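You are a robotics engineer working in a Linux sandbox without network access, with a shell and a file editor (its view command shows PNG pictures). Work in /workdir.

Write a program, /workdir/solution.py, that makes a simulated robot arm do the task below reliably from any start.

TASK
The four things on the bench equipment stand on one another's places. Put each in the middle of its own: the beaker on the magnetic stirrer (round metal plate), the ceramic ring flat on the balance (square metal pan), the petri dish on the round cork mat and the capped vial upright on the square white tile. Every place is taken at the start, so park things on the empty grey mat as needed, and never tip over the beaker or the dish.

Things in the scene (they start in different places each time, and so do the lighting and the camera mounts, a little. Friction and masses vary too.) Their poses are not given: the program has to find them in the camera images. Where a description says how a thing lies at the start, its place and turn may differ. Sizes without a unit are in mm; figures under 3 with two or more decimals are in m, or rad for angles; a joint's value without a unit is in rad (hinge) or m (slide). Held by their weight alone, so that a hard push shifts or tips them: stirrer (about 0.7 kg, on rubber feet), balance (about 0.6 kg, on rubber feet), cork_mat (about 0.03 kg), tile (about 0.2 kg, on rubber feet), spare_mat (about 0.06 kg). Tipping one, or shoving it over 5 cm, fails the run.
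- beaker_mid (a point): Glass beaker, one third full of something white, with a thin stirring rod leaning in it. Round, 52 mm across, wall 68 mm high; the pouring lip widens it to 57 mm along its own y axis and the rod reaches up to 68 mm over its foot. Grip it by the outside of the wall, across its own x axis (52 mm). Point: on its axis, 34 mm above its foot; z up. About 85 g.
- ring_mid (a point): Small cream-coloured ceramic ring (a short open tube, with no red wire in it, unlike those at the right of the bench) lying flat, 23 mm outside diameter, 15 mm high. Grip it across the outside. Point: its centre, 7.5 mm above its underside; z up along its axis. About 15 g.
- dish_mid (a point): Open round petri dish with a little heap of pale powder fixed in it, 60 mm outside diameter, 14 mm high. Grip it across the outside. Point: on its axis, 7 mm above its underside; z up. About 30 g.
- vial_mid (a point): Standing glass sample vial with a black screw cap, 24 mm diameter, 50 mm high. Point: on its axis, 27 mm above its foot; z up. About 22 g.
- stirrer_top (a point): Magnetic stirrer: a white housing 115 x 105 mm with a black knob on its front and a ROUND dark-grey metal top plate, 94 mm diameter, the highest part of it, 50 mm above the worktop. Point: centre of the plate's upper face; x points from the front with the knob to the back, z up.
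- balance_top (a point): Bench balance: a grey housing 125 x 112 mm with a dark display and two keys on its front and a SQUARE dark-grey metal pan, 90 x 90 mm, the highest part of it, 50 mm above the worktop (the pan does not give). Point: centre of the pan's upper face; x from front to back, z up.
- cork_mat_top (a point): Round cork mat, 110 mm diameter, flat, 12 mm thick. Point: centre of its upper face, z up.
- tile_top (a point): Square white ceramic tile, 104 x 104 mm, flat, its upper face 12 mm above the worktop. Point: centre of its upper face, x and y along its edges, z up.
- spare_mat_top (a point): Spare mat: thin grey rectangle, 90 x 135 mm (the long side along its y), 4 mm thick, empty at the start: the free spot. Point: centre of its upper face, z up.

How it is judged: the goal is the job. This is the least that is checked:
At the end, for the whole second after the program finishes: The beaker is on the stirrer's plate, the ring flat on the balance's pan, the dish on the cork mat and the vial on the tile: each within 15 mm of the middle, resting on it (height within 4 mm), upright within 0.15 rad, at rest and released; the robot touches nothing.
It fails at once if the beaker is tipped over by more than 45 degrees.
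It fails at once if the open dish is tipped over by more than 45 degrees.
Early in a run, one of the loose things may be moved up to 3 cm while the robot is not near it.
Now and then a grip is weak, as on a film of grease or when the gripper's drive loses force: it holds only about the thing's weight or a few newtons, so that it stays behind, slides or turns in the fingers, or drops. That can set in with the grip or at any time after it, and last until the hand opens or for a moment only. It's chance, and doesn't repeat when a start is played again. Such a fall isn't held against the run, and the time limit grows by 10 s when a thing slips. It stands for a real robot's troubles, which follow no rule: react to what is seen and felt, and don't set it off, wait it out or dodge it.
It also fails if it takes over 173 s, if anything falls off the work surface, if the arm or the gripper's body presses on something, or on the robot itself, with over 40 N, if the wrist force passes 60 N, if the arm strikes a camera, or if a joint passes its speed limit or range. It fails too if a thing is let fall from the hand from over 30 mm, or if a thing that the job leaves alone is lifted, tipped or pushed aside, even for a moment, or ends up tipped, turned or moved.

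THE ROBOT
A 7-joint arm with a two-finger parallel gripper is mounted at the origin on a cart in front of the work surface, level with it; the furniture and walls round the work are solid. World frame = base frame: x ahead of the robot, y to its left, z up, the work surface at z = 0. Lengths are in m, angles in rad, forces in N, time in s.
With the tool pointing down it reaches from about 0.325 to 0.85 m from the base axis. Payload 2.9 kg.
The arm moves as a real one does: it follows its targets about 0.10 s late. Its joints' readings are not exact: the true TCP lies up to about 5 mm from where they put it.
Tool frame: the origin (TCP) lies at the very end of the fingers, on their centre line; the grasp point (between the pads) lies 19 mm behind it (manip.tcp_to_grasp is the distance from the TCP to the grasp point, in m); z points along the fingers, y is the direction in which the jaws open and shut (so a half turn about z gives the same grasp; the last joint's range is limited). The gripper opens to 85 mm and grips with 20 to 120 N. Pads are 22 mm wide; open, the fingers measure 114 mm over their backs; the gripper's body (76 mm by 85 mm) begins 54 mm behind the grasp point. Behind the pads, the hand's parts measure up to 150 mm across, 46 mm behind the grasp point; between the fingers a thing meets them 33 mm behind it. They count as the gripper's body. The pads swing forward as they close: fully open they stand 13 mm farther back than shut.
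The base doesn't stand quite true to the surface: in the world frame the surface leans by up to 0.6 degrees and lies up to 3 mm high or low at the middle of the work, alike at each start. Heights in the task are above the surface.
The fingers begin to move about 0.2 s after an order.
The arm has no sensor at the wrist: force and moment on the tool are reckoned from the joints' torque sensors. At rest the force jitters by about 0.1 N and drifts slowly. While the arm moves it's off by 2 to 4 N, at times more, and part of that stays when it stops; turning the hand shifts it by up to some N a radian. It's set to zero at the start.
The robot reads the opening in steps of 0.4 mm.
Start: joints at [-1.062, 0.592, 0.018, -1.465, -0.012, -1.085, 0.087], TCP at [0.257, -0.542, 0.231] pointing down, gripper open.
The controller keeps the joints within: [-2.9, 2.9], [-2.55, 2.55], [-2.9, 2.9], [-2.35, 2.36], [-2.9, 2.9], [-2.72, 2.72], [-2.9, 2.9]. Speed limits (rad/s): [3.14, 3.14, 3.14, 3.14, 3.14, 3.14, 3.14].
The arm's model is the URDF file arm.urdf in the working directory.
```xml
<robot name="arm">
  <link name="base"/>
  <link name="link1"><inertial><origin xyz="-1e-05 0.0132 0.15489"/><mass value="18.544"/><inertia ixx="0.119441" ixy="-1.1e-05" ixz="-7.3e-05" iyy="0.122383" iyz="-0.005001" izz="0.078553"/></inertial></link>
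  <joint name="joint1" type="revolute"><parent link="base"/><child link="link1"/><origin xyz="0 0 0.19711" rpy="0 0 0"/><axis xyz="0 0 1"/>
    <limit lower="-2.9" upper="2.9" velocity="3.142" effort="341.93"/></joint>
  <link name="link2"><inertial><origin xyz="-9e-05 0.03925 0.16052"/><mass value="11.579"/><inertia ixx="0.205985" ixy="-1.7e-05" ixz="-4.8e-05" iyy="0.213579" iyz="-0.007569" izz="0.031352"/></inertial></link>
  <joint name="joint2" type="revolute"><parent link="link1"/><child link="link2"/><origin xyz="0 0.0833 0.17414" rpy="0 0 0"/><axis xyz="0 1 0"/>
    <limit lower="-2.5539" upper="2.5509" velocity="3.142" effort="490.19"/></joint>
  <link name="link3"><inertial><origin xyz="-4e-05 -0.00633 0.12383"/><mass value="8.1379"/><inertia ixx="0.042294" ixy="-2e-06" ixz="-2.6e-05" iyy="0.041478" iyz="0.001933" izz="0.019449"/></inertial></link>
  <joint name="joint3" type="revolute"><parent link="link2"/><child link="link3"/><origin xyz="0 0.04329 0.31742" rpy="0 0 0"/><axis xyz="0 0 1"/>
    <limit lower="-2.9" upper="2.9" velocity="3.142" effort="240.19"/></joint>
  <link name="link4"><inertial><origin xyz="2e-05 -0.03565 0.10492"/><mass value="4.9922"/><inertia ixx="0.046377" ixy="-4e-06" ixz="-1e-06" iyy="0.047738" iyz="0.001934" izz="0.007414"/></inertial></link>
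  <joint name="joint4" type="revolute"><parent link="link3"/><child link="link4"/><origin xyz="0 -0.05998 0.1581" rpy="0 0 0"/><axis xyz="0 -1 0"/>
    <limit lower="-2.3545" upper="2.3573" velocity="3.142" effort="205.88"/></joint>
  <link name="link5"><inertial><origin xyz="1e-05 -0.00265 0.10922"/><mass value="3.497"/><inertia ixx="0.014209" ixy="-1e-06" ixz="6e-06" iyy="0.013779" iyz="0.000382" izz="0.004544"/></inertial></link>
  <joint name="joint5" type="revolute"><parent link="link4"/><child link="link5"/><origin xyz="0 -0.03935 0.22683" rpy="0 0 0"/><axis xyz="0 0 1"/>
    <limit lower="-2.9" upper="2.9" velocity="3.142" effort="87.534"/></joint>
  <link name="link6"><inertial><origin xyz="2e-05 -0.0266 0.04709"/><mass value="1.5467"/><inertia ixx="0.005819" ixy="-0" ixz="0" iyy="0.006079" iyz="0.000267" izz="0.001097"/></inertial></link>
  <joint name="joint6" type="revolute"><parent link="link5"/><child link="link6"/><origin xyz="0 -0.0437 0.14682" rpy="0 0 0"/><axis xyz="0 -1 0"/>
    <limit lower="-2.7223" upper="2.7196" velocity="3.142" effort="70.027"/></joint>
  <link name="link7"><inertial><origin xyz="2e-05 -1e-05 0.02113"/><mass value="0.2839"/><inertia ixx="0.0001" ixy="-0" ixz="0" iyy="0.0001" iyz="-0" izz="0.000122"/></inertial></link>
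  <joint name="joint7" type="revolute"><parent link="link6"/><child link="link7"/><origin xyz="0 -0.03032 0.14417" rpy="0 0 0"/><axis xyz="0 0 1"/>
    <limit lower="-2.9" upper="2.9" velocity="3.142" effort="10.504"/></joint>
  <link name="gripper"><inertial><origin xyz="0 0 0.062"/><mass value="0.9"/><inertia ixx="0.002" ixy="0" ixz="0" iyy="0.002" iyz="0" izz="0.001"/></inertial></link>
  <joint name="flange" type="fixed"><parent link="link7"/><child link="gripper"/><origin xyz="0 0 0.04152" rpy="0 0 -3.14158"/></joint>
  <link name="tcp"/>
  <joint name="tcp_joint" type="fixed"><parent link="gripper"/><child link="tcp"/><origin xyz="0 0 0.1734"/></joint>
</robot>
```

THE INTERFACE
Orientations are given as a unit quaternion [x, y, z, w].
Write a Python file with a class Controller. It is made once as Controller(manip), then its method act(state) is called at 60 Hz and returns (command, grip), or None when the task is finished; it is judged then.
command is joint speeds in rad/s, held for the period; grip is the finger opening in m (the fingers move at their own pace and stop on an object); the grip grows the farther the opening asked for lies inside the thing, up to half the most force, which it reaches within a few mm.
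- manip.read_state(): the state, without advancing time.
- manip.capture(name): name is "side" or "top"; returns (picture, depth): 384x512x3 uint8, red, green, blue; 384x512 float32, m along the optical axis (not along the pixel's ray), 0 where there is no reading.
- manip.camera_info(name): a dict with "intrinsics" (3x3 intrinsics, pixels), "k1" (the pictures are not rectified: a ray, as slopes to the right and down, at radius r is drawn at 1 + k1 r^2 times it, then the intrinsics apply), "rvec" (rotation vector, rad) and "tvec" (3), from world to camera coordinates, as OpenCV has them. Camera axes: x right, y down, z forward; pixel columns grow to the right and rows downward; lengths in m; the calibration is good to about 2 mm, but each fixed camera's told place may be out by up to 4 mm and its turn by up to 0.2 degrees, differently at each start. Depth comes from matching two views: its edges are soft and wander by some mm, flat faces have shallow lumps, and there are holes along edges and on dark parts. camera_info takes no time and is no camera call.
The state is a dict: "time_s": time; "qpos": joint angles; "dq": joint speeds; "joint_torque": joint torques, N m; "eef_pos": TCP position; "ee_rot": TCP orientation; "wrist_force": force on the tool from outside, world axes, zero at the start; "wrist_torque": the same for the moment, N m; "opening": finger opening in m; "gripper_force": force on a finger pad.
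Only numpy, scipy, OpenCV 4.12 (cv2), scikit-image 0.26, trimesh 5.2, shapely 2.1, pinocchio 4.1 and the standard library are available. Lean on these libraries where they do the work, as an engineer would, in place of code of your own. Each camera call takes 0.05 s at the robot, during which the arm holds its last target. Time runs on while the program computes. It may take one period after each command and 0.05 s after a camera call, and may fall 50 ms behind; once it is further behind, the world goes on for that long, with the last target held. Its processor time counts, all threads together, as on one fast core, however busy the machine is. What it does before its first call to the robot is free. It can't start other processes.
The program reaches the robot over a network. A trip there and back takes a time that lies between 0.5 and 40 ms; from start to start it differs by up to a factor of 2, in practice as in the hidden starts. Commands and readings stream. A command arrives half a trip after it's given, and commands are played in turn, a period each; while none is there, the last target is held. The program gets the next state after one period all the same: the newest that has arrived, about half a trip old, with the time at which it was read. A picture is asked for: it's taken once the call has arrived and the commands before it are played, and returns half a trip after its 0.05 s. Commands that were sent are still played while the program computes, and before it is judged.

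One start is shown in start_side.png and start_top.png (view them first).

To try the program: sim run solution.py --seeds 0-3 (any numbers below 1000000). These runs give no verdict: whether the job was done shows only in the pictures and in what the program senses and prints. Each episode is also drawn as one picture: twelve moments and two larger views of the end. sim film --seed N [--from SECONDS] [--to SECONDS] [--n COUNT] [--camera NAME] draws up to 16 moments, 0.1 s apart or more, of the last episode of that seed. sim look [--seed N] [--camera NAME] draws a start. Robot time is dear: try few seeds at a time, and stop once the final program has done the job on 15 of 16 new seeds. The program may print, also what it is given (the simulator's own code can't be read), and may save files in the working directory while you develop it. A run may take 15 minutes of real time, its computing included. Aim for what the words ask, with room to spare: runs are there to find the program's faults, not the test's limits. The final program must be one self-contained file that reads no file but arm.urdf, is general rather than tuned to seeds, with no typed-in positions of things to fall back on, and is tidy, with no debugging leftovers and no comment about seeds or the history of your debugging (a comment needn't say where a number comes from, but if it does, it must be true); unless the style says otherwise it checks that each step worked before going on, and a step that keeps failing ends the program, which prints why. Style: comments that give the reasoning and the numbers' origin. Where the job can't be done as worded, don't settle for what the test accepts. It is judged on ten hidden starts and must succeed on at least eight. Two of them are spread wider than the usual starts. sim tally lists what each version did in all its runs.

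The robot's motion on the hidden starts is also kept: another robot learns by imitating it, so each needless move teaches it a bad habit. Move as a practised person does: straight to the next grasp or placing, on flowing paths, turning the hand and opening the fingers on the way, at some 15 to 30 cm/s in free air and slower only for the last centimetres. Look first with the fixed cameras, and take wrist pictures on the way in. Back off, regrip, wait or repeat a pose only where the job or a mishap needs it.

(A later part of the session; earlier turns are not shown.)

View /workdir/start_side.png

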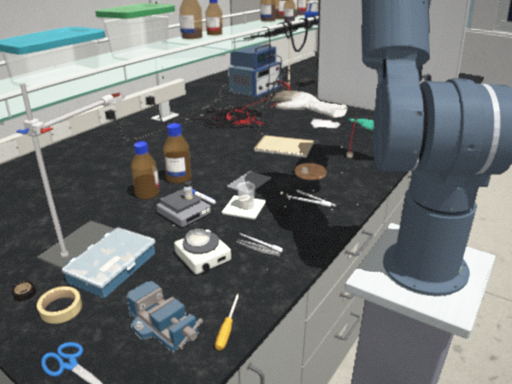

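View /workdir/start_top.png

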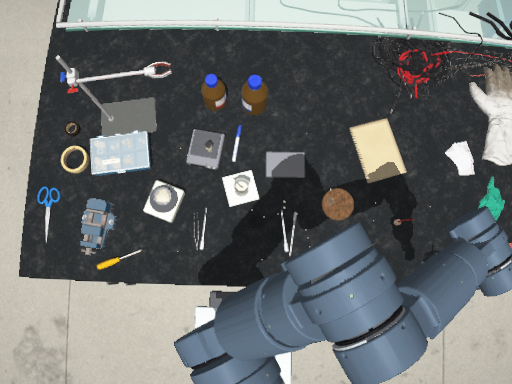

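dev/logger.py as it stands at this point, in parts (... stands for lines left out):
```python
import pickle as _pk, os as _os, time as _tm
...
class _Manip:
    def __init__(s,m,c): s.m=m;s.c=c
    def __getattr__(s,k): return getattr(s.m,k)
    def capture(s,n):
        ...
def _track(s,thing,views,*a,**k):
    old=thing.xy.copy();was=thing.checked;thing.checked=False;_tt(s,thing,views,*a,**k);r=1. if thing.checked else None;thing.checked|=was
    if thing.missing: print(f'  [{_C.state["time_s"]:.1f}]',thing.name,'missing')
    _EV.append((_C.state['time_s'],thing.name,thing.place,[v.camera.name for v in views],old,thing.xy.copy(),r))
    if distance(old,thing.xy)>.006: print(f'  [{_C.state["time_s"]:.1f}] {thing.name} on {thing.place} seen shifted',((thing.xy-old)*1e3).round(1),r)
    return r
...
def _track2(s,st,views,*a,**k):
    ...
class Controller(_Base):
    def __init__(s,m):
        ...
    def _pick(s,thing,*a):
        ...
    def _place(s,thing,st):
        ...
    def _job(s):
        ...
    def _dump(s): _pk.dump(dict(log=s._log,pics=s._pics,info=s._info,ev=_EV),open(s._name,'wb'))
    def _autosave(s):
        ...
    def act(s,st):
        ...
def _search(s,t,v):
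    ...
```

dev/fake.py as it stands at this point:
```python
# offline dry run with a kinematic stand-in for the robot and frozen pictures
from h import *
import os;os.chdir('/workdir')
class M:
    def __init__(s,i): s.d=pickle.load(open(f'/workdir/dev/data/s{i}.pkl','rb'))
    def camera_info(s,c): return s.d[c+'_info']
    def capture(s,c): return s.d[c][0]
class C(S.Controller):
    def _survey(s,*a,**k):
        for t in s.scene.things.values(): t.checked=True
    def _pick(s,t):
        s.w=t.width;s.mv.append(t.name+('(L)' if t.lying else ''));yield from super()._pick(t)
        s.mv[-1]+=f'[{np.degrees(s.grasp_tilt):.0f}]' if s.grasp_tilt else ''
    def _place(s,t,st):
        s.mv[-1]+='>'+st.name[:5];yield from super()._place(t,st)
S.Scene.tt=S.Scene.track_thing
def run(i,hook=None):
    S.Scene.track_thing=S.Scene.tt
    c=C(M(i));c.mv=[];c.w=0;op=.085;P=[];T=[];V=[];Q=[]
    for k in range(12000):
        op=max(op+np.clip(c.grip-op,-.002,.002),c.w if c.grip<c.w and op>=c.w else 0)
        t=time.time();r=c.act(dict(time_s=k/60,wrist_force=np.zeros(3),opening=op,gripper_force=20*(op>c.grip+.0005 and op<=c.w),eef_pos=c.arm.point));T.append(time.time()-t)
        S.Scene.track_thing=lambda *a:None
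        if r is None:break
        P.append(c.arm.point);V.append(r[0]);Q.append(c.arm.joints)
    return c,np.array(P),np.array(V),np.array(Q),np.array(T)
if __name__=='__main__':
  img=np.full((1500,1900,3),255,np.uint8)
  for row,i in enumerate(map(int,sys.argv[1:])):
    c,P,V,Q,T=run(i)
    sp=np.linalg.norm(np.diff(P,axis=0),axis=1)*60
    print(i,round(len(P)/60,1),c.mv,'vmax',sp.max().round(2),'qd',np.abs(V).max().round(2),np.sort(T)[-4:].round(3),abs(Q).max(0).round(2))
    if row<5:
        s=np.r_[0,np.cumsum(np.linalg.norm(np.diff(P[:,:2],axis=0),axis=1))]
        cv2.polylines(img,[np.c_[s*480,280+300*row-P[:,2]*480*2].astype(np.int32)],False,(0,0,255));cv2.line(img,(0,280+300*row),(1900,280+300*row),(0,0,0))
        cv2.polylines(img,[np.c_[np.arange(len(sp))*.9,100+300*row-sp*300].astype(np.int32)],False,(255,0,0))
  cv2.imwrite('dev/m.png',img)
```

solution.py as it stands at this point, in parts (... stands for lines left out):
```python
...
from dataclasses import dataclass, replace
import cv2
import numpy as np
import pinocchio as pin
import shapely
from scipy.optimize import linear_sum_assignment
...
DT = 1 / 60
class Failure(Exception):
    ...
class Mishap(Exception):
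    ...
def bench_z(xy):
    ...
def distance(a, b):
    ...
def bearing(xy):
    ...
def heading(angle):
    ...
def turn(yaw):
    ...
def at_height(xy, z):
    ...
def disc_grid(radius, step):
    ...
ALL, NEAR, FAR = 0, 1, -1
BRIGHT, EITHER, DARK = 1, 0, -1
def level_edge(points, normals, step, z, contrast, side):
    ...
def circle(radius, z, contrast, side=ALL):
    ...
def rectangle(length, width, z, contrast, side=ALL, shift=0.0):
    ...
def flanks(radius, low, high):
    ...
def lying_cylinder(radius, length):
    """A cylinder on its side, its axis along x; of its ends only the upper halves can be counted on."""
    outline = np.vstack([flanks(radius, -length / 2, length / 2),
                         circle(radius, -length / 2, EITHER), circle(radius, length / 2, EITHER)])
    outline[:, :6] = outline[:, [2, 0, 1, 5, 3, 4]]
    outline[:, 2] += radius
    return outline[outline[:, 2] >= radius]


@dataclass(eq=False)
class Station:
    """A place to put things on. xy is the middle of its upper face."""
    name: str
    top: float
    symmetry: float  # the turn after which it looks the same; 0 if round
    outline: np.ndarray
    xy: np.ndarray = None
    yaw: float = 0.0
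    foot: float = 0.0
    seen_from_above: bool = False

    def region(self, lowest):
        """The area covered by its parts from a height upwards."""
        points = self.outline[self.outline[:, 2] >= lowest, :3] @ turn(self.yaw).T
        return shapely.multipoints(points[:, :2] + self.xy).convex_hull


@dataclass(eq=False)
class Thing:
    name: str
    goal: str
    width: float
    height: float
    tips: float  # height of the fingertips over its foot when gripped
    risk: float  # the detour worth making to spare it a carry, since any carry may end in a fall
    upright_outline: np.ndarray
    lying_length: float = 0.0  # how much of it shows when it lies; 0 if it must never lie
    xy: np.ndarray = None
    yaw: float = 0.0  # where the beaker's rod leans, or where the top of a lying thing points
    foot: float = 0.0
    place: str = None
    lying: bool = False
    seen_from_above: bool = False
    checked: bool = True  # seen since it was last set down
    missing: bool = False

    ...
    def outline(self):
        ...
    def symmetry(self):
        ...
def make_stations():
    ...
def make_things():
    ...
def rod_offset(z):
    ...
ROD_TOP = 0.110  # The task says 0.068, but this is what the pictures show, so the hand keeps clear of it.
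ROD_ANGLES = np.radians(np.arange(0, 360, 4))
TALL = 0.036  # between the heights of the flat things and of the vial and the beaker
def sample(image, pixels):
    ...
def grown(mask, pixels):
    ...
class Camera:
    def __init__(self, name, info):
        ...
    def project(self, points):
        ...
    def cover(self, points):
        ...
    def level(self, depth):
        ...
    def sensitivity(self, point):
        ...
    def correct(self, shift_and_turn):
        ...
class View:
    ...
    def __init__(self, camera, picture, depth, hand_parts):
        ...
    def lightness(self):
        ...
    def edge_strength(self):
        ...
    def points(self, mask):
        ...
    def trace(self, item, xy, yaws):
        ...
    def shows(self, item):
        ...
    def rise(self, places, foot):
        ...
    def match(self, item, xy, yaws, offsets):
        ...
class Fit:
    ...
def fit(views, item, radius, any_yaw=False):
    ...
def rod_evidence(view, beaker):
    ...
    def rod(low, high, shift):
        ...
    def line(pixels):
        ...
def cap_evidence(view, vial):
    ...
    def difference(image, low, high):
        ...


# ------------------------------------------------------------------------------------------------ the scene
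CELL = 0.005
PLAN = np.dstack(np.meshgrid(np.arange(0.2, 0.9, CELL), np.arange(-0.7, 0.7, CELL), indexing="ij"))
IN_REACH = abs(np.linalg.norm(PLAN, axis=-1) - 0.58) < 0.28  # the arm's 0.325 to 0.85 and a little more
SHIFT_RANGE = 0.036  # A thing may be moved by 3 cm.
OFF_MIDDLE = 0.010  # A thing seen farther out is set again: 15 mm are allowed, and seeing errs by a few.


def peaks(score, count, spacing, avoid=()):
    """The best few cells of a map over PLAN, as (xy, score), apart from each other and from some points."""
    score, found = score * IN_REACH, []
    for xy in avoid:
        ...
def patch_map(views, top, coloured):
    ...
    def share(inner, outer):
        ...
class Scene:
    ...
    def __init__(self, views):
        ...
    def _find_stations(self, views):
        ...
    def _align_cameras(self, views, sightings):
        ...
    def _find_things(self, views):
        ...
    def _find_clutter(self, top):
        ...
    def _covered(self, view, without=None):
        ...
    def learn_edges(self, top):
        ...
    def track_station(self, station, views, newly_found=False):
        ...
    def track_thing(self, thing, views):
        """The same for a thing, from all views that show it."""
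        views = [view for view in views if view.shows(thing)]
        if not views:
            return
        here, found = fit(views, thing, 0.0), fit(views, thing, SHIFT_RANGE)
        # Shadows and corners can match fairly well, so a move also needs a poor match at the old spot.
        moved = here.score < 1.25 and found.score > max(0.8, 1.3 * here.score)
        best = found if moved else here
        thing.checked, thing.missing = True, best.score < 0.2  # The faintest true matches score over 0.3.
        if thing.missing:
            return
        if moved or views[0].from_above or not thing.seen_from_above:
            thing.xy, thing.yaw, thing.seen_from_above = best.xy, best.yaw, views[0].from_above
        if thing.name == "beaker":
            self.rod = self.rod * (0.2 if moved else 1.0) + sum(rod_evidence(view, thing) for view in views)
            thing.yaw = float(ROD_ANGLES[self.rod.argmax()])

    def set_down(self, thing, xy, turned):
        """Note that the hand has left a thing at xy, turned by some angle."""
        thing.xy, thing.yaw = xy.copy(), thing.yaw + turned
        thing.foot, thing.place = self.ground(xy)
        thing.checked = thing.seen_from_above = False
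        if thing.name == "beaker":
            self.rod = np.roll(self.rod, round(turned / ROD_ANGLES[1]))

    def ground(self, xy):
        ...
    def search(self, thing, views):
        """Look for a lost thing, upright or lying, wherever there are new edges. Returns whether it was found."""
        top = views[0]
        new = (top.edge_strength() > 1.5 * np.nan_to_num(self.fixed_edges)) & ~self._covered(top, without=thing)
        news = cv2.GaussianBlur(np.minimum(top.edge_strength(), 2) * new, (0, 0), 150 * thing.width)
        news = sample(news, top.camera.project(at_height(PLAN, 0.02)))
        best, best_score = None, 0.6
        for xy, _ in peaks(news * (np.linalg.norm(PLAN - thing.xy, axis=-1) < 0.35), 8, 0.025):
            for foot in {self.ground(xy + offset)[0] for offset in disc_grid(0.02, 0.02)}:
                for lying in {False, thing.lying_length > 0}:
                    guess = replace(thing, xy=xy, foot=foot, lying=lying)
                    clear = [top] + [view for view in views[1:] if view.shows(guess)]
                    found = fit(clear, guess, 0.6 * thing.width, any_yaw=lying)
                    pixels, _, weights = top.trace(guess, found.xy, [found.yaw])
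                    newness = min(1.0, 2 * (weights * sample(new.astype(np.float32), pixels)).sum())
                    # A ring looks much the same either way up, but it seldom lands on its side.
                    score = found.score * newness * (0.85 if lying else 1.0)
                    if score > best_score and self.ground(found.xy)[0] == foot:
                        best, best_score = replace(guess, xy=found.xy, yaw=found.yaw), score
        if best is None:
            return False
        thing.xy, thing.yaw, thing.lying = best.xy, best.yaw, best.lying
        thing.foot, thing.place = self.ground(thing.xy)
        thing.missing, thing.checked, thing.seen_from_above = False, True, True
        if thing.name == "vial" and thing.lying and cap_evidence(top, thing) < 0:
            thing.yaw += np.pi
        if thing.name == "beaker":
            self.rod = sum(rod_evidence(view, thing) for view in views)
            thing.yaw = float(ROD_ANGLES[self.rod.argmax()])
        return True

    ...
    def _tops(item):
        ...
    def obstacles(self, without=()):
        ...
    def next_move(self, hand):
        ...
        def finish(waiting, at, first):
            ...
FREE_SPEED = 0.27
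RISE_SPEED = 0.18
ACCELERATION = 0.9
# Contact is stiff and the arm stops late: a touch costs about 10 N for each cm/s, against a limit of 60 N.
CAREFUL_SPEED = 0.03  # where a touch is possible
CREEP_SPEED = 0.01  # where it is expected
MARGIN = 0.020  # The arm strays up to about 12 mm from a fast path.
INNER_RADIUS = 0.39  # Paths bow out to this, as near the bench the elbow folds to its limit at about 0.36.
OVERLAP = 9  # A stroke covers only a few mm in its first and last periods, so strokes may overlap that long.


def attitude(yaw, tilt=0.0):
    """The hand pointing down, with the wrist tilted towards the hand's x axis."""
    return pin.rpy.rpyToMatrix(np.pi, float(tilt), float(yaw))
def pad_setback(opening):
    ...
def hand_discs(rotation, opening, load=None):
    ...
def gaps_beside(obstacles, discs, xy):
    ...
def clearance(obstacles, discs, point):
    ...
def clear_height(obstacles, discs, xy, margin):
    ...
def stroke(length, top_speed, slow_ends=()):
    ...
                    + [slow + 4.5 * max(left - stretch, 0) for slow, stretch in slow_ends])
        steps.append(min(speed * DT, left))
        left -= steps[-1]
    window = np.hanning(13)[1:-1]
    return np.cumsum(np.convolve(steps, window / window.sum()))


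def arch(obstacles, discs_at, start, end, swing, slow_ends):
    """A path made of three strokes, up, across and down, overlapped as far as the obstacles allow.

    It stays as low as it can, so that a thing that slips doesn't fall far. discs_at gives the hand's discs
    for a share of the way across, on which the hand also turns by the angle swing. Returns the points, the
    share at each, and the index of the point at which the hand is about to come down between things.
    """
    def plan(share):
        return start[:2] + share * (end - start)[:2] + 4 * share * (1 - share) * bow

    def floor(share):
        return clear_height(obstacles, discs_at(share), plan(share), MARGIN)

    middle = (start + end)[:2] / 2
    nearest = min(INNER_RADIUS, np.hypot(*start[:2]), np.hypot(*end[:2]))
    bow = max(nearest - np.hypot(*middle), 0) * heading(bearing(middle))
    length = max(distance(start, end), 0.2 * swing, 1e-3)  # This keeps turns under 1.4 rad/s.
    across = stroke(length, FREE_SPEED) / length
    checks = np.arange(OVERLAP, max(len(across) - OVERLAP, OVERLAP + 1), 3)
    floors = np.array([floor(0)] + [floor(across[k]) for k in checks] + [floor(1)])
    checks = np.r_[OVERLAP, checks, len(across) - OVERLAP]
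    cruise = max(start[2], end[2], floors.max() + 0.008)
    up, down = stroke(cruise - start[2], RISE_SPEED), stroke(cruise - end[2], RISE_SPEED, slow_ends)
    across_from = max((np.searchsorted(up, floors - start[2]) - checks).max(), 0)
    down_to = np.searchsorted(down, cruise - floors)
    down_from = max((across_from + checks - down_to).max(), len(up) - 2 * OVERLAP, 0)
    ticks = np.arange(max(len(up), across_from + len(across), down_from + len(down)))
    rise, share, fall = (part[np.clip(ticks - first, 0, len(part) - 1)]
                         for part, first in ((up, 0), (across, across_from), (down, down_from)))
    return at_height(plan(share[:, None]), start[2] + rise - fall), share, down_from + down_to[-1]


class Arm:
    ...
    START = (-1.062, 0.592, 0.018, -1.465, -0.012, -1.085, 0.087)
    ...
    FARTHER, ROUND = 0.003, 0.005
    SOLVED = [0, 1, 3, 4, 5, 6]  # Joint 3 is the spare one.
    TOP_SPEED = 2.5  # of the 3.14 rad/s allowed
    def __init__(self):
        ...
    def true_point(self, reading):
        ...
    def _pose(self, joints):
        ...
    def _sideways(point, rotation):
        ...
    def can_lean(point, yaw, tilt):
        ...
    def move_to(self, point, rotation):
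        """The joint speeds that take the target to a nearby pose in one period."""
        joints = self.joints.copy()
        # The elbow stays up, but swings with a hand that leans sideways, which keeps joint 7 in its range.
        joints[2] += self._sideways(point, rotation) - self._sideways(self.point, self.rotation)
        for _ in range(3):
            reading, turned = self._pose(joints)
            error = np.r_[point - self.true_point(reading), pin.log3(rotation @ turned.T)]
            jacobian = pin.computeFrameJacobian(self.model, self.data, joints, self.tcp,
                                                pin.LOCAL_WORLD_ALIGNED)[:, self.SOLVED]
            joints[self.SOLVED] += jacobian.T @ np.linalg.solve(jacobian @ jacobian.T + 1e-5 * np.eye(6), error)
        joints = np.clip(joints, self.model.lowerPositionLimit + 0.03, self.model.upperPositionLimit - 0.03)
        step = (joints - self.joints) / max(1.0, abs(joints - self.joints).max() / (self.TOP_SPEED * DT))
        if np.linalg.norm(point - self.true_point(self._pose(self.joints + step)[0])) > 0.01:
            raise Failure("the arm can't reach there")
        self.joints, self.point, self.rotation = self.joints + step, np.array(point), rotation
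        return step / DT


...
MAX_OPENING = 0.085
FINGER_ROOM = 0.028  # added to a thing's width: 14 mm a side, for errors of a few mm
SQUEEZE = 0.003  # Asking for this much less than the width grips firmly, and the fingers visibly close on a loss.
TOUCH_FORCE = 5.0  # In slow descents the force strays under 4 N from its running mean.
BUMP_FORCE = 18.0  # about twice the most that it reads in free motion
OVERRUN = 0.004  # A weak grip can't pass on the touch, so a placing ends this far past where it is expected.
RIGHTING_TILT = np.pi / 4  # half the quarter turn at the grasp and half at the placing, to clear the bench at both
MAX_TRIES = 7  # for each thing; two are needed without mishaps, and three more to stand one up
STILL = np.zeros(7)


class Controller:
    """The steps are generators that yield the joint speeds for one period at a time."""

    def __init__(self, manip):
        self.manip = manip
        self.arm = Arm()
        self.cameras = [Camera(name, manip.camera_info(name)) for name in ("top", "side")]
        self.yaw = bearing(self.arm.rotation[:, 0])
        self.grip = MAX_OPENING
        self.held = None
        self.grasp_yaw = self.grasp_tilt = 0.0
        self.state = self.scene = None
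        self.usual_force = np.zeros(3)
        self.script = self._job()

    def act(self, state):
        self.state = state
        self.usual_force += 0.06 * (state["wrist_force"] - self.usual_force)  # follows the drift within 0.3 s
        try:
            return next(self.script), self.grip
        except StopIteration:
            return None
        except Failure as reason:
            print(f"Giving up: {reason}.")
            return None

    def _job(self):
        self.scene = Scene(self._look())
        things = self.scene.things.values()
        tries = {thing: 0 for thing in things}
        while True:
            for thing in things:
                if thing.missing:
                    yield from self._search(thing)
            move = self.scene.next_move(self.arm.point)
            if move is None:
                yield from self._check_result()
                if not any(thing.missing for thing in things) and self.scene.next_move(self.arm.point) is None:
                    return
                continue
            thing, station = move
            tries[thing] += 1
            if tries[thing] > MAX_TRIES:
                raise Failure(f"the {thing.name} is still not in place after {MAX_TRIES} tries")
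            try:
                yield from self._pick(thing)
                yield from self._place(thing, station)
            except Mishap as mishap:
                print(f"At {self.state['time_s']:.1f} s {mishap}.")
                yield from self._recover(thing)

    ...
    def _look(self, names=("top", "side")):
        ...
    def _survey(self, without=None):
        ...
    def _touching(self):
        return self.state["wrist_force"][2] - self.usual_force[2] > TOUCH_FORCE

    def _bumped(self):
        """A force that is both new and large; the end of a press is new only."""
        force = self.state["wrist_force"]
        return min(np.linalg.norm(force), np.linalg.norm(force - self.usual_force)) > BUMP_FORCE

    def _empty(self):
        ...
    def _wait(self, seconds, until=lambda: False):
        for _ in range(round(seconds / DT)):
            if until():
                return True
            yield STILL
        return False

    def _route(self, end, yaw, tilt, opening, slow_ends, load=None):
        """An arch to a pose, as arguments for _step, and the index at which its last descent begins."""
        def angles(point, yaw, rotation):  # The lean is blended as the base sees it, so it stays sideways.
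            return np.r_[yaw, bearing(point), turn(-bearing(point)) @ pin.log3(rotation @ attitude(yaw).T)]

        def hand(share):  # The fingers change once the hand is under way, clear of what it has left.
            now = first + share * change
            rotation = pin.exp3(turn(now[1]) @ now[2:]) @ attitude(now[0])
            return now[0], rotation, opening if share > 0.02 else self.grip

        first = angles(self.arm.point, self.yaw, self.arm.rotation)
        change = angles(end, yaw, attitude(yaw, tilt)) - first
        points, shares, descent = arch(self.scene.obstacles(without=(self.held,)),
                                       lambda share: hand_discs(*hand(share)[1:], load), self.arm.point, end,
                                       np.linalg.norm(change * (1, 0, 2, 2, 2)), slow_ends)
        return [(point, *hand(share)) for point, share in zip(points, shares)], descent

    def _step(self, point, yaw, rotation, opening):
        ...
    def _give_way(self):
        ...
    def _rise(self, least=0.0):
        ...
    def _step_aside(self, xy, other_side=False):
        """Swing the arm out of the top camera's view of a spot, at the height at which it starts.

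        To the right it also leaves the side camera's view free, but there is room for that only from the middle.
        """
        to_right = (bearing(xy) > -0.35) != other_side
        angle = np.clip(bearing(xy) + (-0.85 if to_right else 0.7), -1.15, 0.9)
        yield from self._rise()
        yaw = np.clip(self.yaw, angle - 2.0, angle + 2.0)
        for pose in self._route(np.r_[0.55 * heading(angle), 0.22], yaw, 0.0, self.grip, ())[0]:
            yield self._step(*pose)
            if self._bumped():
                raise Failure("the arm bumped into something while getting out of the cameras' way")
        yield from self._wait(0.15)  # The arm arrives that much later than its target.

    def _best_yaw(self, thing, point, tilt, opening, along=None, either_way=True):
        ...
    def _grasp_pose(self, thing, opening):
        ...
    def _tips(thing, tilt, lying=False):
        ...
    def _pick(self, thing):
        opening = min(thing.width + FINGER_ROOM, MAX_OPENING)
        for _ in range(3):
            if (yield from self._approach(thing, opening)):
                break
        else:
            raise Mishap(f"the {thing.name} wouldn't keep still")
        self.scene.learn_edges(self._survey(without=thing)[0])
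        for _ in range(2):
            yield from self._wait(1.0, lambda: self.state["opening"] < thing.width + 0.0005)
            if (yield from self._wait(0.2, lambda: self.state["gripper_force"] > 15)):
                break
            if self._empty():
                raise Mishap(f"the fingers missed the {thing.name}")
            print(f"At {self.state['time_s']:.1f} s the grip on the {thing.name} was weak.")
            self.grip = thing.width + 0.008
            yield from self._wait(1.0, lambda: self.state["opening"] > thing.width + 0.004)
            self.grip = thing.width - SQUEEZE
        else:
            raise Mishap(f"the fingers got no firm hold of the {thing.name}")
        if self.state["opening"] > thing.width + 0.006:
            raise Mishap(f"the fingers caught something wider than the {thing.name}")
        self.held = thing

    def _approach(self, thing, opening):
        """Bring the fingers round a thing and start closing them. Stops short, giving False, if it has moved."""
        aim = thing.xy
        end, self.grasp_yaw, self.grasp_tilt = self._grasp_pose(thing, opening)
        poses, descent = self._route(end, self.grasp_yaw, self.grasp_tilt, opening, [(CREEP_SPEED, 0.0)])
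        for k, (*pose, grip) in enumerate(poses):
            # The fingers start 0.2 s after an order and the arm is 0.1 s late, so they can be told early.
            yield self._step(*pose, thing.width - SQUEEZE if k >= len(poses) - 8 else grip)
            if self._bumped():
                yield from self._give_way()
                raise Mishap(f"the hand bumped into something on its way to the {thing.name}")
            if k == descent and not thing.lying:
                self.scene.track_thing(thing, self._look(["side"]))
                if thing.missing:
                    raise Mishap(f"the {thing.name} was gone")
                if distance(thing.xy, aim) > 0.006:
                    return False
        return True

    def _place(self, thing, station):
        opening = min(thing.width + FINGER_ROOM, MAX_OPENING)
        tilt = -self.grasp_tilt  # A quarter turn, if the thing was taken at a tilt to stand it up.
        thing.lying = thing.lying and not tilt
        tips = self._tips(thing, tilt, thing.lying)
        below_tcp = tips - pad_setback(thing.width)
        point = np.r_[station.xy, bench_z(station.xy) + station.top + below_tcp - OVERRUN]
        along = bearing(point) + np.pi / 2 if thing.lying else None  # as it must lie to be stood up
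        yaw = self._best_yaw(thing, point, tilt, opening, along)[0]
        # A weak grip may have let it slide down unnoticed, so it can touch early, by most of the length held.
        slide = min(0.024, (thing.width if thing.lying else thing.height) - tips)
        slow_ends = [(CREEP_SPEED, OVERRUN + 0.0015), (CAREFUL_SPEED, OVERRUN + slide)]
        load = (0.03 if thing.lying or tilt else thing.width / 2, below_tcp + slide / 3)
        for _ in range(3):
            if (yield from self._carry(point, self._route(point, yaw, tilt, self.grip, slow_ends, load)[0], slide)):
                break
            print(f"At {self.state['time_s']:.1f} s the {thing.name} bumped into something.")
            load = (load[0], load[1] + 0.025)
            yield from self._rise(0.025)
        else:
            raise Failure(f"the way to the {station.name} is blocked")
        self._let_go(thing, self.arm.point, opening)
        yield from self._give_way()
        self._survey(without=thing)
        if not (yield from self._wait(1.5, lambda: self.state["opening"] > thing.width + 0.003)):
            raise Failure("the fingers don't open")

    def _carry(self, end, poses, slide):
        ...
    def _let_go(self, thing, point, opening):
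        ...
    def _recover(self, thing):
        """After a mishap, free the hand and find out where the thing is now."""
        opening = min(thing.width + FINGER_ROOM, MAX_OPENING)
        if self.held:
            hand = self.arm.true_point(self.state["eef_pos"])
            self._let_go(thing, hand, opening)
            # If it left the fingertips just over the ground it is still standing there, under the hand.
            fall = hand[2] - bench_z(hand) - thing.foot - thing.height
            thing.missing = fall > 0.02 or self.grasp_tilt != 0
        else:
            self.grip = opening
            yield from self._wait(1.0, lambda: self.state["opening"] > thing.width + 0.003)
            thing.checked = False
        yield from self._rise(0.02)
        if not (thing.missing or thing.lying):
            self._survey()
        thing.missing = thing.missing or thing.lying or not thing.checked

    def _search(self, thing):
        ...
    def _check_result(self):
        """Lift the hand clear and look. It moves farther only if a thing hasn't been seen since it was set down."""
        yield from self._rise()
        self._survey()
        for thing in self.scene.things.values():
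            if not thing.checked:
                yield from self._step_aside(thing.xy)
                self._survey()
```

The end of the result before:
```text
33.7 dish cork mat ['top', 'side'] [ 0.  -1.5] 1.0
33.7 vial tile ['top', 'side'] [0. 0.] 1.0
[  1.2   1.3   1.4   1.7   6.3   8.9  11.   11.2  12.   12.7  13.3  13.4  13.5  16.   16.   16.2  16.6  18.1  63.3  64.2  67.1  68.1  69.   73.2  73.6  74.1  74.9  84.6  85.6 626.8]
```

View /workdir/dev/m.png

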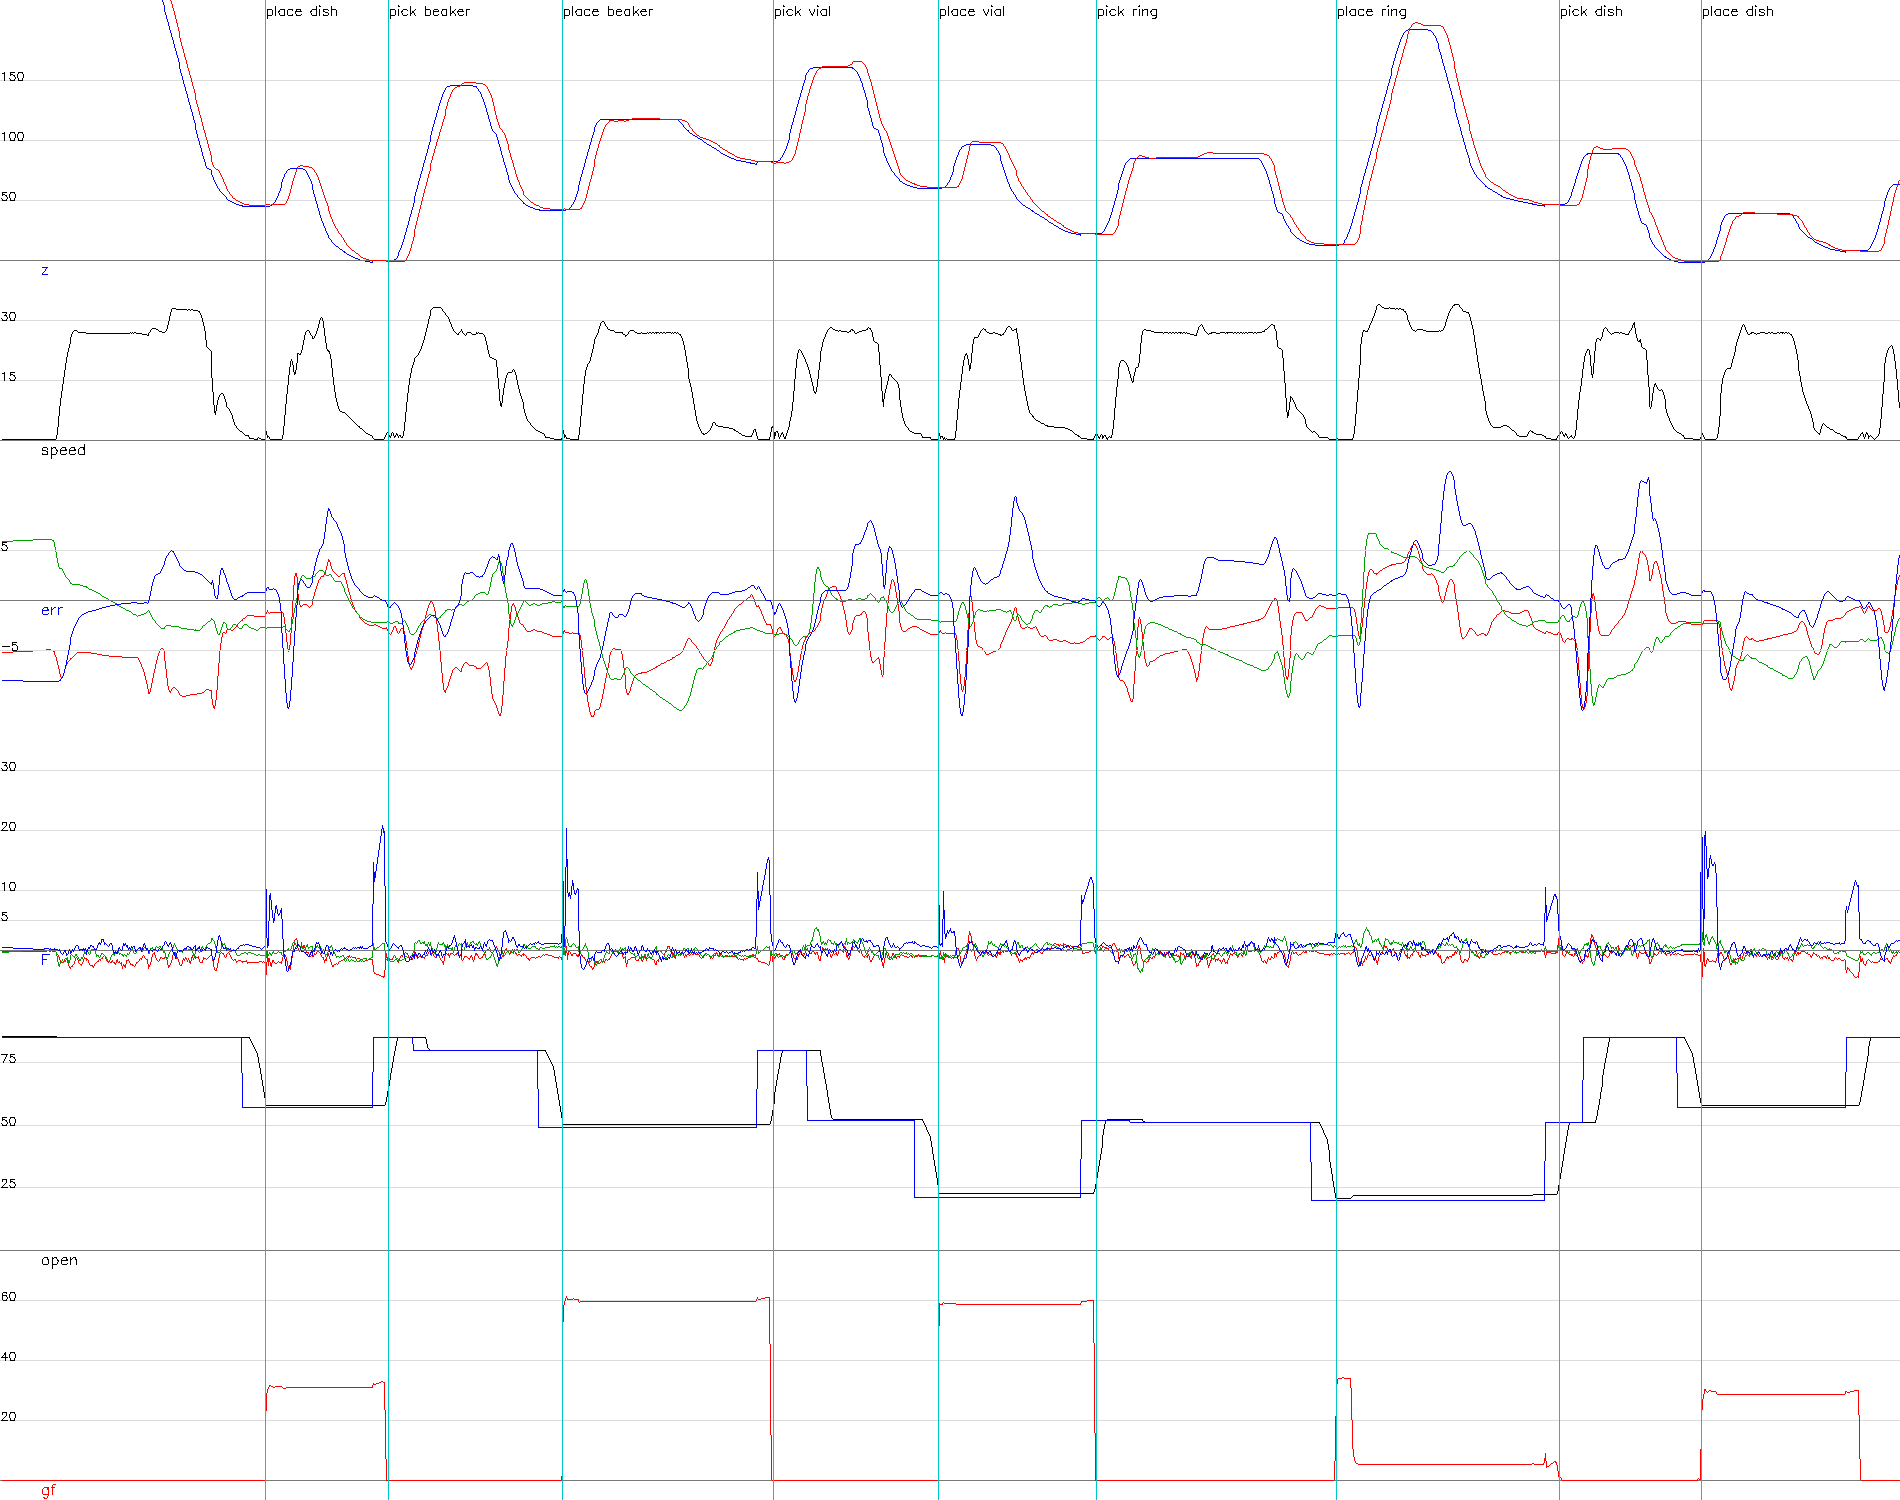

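```bash
cd /workdir && python3 - <<'E'
s=open('solution.py').read()
def rep(a,b,n=1):
    global s
    assert s.count(a)==n,(a,s.count(a))
    s=s.replace(a,b)
a=s.index("def arch(obstacles");b=s.index("    checks = np.arange(OVERLAP")
s=s[:a]+'''def ground_track(start, end, bow, share):
    """The point a share of the way along a parabola whose middle lies bow to the left of the straight line."""
    left = heading(bearing(end - start) + np.pi / 2)
    return start[:2] + np.multiply.outer(share, (end - start)[:2]) + np.multiply.outer(4 * share * (1 - share) * bow, left)


def best_bow(obstacles, discs_at, start, end):
    """Go round a tall thing where that is shorter than climbing over it, and keep off the base. Also gives the length."""
    straight = distance(start, end)
    shares = np.linspace(0, 1, int(straight / 0.03) + 2)
    discs = [discs_at(share) for share in shares]
    nearest = min(INNER_RADIUS, np.hypot(*start[:2]), np.hypot(*end[:2]))
    lowest = max(start[2], end[2], *(clear_height(obstacles, discs[k], xy[:2], MARGIN) for k, xy in ((0, start), (-1, end))))
    best = (np.inf, 0.0, straight)
    for bow in sorted(np.linspace(-0.24, 0.24, 9) * straight, key=abs):
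        track = ground_track(start, end, bow, shares)
        length = np.linalg.norm(np.diff(track, axis=0), axis=1).sum()
        cost = length + 0.3 * abs(bow) + 20 * max(nearest - np.hypot(*track.T).min(), 0)
        if cost < best[0]:
            cost += 1.5 * (max(lowest, *(clear_height(obstacles, *at, MARGIN) for at in zip(discs, track))) - lowest)
            best = min(best, (cost, bow, length))
    return best[1:]


def arch(obstacles, discs_at, start, end, swing, lift, slow_ends):
    """A path made of three strokes, up, across and down, overlapped as far as the obstacles allow.

    It stays as low as it can, so that a thing that slips doesn't fall far, but begins with a straight lift.
    discs_at gives the hand's discs for a share of the way across, on which the hand also turns by the angle
    swing. Returns the points, the share at each, and the index at which the hand comes down between things.
    """
    def floor(share):
        return clear_height(obstacles, discs_at(share), ground_track(start, end, bow, share), MARGIN)

    bow, length = best_bow(obstacles, discs_at, start, end)
    length = max(length, 0.2 * swing, 1e-3)  # This keeps turns under 1.4 rad/s.
    across = stroke(length, FREE_SPEED) / length
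'''+s[b:]
rep("floors = np.array([floor(0)] + ","floors = np.array([max(floor(0), start[2] + lift)] + ")
rep("at_height(plan(share[:, None]), start[2]","at_height(ground_track(start, end, bow, share), start[2]")
rep("Paths bow out to this, as near the bench","Paths keep outside this, as near the bench")
rep("def _route(self, end, yaw, tilt, opening, slow_ends, load=None):","def _route(self, end, yaw, tilt, opening, slow_ends=(), load=None, lift=0.0):")
rep("np.linalg.norm(change * (1, 0, 2, 2, 2)), slow_ends)\n","np.linalg.norm(change * (1, 0, 2, 2, 2)), lift, slow_ends)\n        self.departure = self.state[\"time_s\"]\n")
rep("yaw, 0.0, self.grip, ())[0]","yaw, 0.0, self.grip)[0]")
rep('''        """A force that is both new and large; the end of a press is new only."""
        force = self.state["wrist_force"]
        return min(np.linalg.norm(force), np.linalg.norm(force - self.usual_force)) > BUMP_FORCE
''','''        """A large force, other than the press of a grasp or a placing that the hand is only just leaving."""
        return self.state["time_s"] > self.departure + 0.6 and np.linalg.norm(self.state["wrist_force"]) > BUMP_FORCE
''')
rep("        self.grasp_yaw = self.grasp_tilt = 0.0\n","        self.grasp_yaw = self.grasp_tilt = 0.0\n        self.departure = 0.0\n")
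rep("self.usual_force = np.zeros(3)","self.usual_lift = 0.0")
rep('''self.usual_force += 0.06 * (state["wrist_force"] - self.usual_force)''','''self.usual_lift += 0.06 * (state["wrist_force"][2] - self.usual_lift)''')
rep("self.usual_force[2]","self.usual_lift")
s=s.replace("usual_lift","usual_force")
# place
rep('''        slide = min(0.024, (thing.width if thing.lying else thing.height) - tips)
''','''        length_held = (thing.width if thing.lying else thing.height) - tips
        slide = min(0.024, length_held)
''')
rep('''        for _ in range(3):
            if (yield from self._carry(point, self._route(point, yaw, tilt, self.grip, slow_ends, load)[0], slide)):
                break
''','''        for _ in range(3):
            # The lift is straight until the fingers would be clear of a thing that stayed behind.
            poses, _ = self._route(point, yaw, tilt, self.grip, slow_ends, load, lift=length_held + 0.004)
            if (yield from self._carry(point, poses, slide)):
                break
''')
# scores
rep('''    checked: bool = True  # seen since it was last set down
    missing: bool = False
''','''    match: float = None  # its score when last seen; None if it hasn't been since it was set down
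    missing: bool = False
    astray: bool = False  # A mishap has left it where it is.
''')
rep("thing.checked, thing.missing = True, best.score < 0.2","thing.match, thing.missing = best.score, best.score < 0.2")
rep("found.score > max(0.8, 1.3 * here.score)","found.score > max(SURE_MATCH, 1.3 * here.score)")
rep("        thing.checked = thing.seen_from_above = False\n","        thing.match, thing.seen_from_above, thing.astray = None, False, False\n")
rep("thing.missing, thing.checked, thing.seen_from_above = False, True, True","thing.match, thing.missing, thing.seen_from_above, thing.astray = best_score, False, True, True")
rep("OFF_MIDDLE = 0.010","SURE_MATCH = 0.8  # A thing is believed to be somewhere new only if it scores this.\nOFF_MIDDLE = 0.010")
rep('''            thing.checked = False
        yield from self._rise(0.02)
        if not (thing.missing or thing.lying):
            self._survey()
        thing.missing = thing.missing or thing.lying or not thing.checked
''','''        thing.match, thing.astray = None, True
        yield from self._rise(0.02)
        if not (thing.missing or thing.lying):
            self._survey()
        thing.missing = (thing.match or 0.0) < SURE_MATCH
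''')
rep("if not thing.checked:","if thing.match is None:")
rep('''        poses, descent = self._route(end, self.grasp_yaw, self.grasp_tilt, opening, [(CREEP_SPEED, 0.0)])
''','''        # After a mishap it may lean on something, so a finger could meet it anywhere below its top.
        slow_ends = [(CREEP_SPEED, 0.0), (CAREFUL_SPEED, thing.astray * (thing.height - thing.tips + 0.01))]
        poses, descent = self._route(end, self.grasp_yaw, self.grasp_tilt, opening, slow_ends)
''')
a=s.index("        while True:\n            for thing in things:");b=s.index("            try:\n                yield from self._pick")
s=s[:a]+'''
        def count_try(thing):
            tries[thing] += 1
            if tries[thing] > MAX_TRIES:
                raise Failure(f"the {thing.name} is still not in place after {MAX_TRIES} tries")

        while True:
            for thing in things:
                if thing.missing:
                    count_try(thing)
                    yield from self._search(thing)
            move = self.scene.next_move(self.arm.point)
            if move is None:
                yield from self._check_result()
                if not any(thing.missing for thing in things) and self.scene.next_move(self.arm.point) is None:
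                    return
                continue
            thing, station = move
            count_try(thing)
'''+s[b:]
rep("MAX_TRIES = 7  # for each thing; two are needed without mishaps, and three more to stand one up","MAX_TRIES = 9  # moves and searches for each thing; two may be needed without mishaps, and a fall adds up to three")
open('solution.py','w').write(s)
s=open('dev/logger.py').read()
rep("was=thing.checked;thing.checked=False;_tt(s,thing,views,*a,**k);r=1. if thing.checked else None;thing.checked|=was","was=thing.match;thing.match=None;_tt(s,thing,views,*a,**k);r=thing.match;thing.match=was if r is None else r")
open('dev/logger.py','w').write(s)
s=open('dev/fake.py').read()
rep("t.checked=True","t.match=1.5\n        return [None]")
s=s.replace("S.Scene.tt=S.Scene.track_thing","S.Scene.tt=S.Scene.track_thing;S.Scene.learn_edges=lambda *a:None")
rep("        cv2.polylines(img,[np.c_[np.arange","        cv2.polylines(img,[np.c_[1650-P[:,1]*400,400+300*row-P[:,0]*400].astype(np.int32)],False,(0,120,0))\n        cv2.polylines(img,[np.c_[np.arange")
s=s.replace("s*480,","s*330,").replace("*.9,","*.6,")
open('dev/fake.py','w').write(s)
E
cd dev; python3 fake.py 0 4 6 11 12 1 2 3 5 7 8 9 19
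```

View /workdir/dev/m.png

```text
0 37.4 ['ring>spare', 'vial>tile', 'ring>balan', 'dish>spare', 'beaker>stirr', 'dish>cork '] vmax 0.32 qd 0.92 [0.025 0.03  0.037 0.607] [1.06 0.95 0.02 2.06 0.03 1.09 2.33]
4 38.5 ['vial>spare', 'beaker>stirr', 'vial>tile', 'dish>spare', 'ring>balan', 'dish>cork '] vmax 0.32 qd 0.79 [0.019 0.021 0.022 0.63 ] [1.06 0.99 0.02 2.03 0.04 1.13 1.24]
6 41.6 ['dish>spare', 'ring>balan', 'dish>cork ', 'beaker>spare', 'vial>tile', 'beaker>stirr'] vmax 0.32 qd 1.51 [0.026 0.028 0.03  0.554] [1.06 1.02 0.02 2.19 0.05 1.09 1.97]
11 40.9 ['vial>spare', 'beaker>stirr', 'vial>tile', 'dish>spare', 'ring>balan', 'dish>cork '] vmax 0.32 qd 1.06 [0.024 0.024 0.026 0.65 ] [1.06 1.02 0.02 2.24 0.04 1.12 1.88]
12 42.5 ['beaker>spare', 'vial>tile', 'beaker>stirr', 'dish>spare', 'ring>balan', 'dish>cork '] vmax 0.32 qd 0.91 [0.023 0.023 0.024 0.632] [1.06 1.03 0.02 2.15 0.04 1.12 2.21]
1 32.5 ['dish>spare', 'ring>balan', 'vial>tile', 'beaker>stirr', 'dish>cork '] vmax 0.32 qd 0.81 [0.026 0.033 0.037 0.627] [1.06 1.06 0.02 2.09 0.03 1.09 1.98]
2 29.7 ['ring>spare', 'vial>tile', 'beaker>stirr', 'dish>cork ', 'ring>balan'] vmax 0.32 qd 0.93 [0.019 0.021 0.044 0.683] [1.06 0.98 0.02 2.21 0.03 1.14 1.77]
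3 35.4 ['ring>spare', 'dish>cork ', 'ring>balan', 'vial>spare', 'beaker>stirr', 'vial>tile'] vmax 0.32 qd 0.96 [0.025 0.03  0.035 0.639] [1.06 1.05 0.02 2.09 0.03 1.09 1.81]
5 34.0 ['dish>spare', 'beaker>stirr', 'dish>cork ', 'ring>spare', 'vial>tile', 'ring>balan'] vmax 0.32 qd 0.81 [0.017 0.018 0.023 0.663] [1.06 0.97 0.02 1.97 0.03 1.09 1.24]
7 34.7 ['dish>spare', 'ring>balan', 'dish>cork ', 'vial>spare', 'beaker>stirr', 'vial>tile'] vmax 0.32 qd 1.45 [0.019 0.021 0.022 0.645] [1.06 1.03 0.02 2.11 0.03 1.09 1.71]
8 34.6 ['dish>spare', 'beaker>stirr', 'dish>cork ', 'ring>spare', 'vial>tile', 'ring>balan'] vmax 0.32 qd 1.1 [0.018 0.02  0.021 0.615] [1.06 0.96 0.02 2.13 0.04 1.09 1.53]
9 33.7 ['ring>spare', 'dish>cork ', 'beaker>stirr', 'vial>tile', 'ring>balan'] vmax 0.32 qd 1.05 [0.018 0.021 0.023 0.614] [1.06 1.02 0.02 2.14 0.03 1.09 2.37]
19 32.7 ['beaker>spare', 'vial>tile', 'ring>balan', 'dish>cork ', 'beaker>stirr'] vmax 0.32 qd 0.88 [0.019 0.025 0.025 0.569] [1.06 0.95 0.02 2.18 0.04 1.09 2.36]
```

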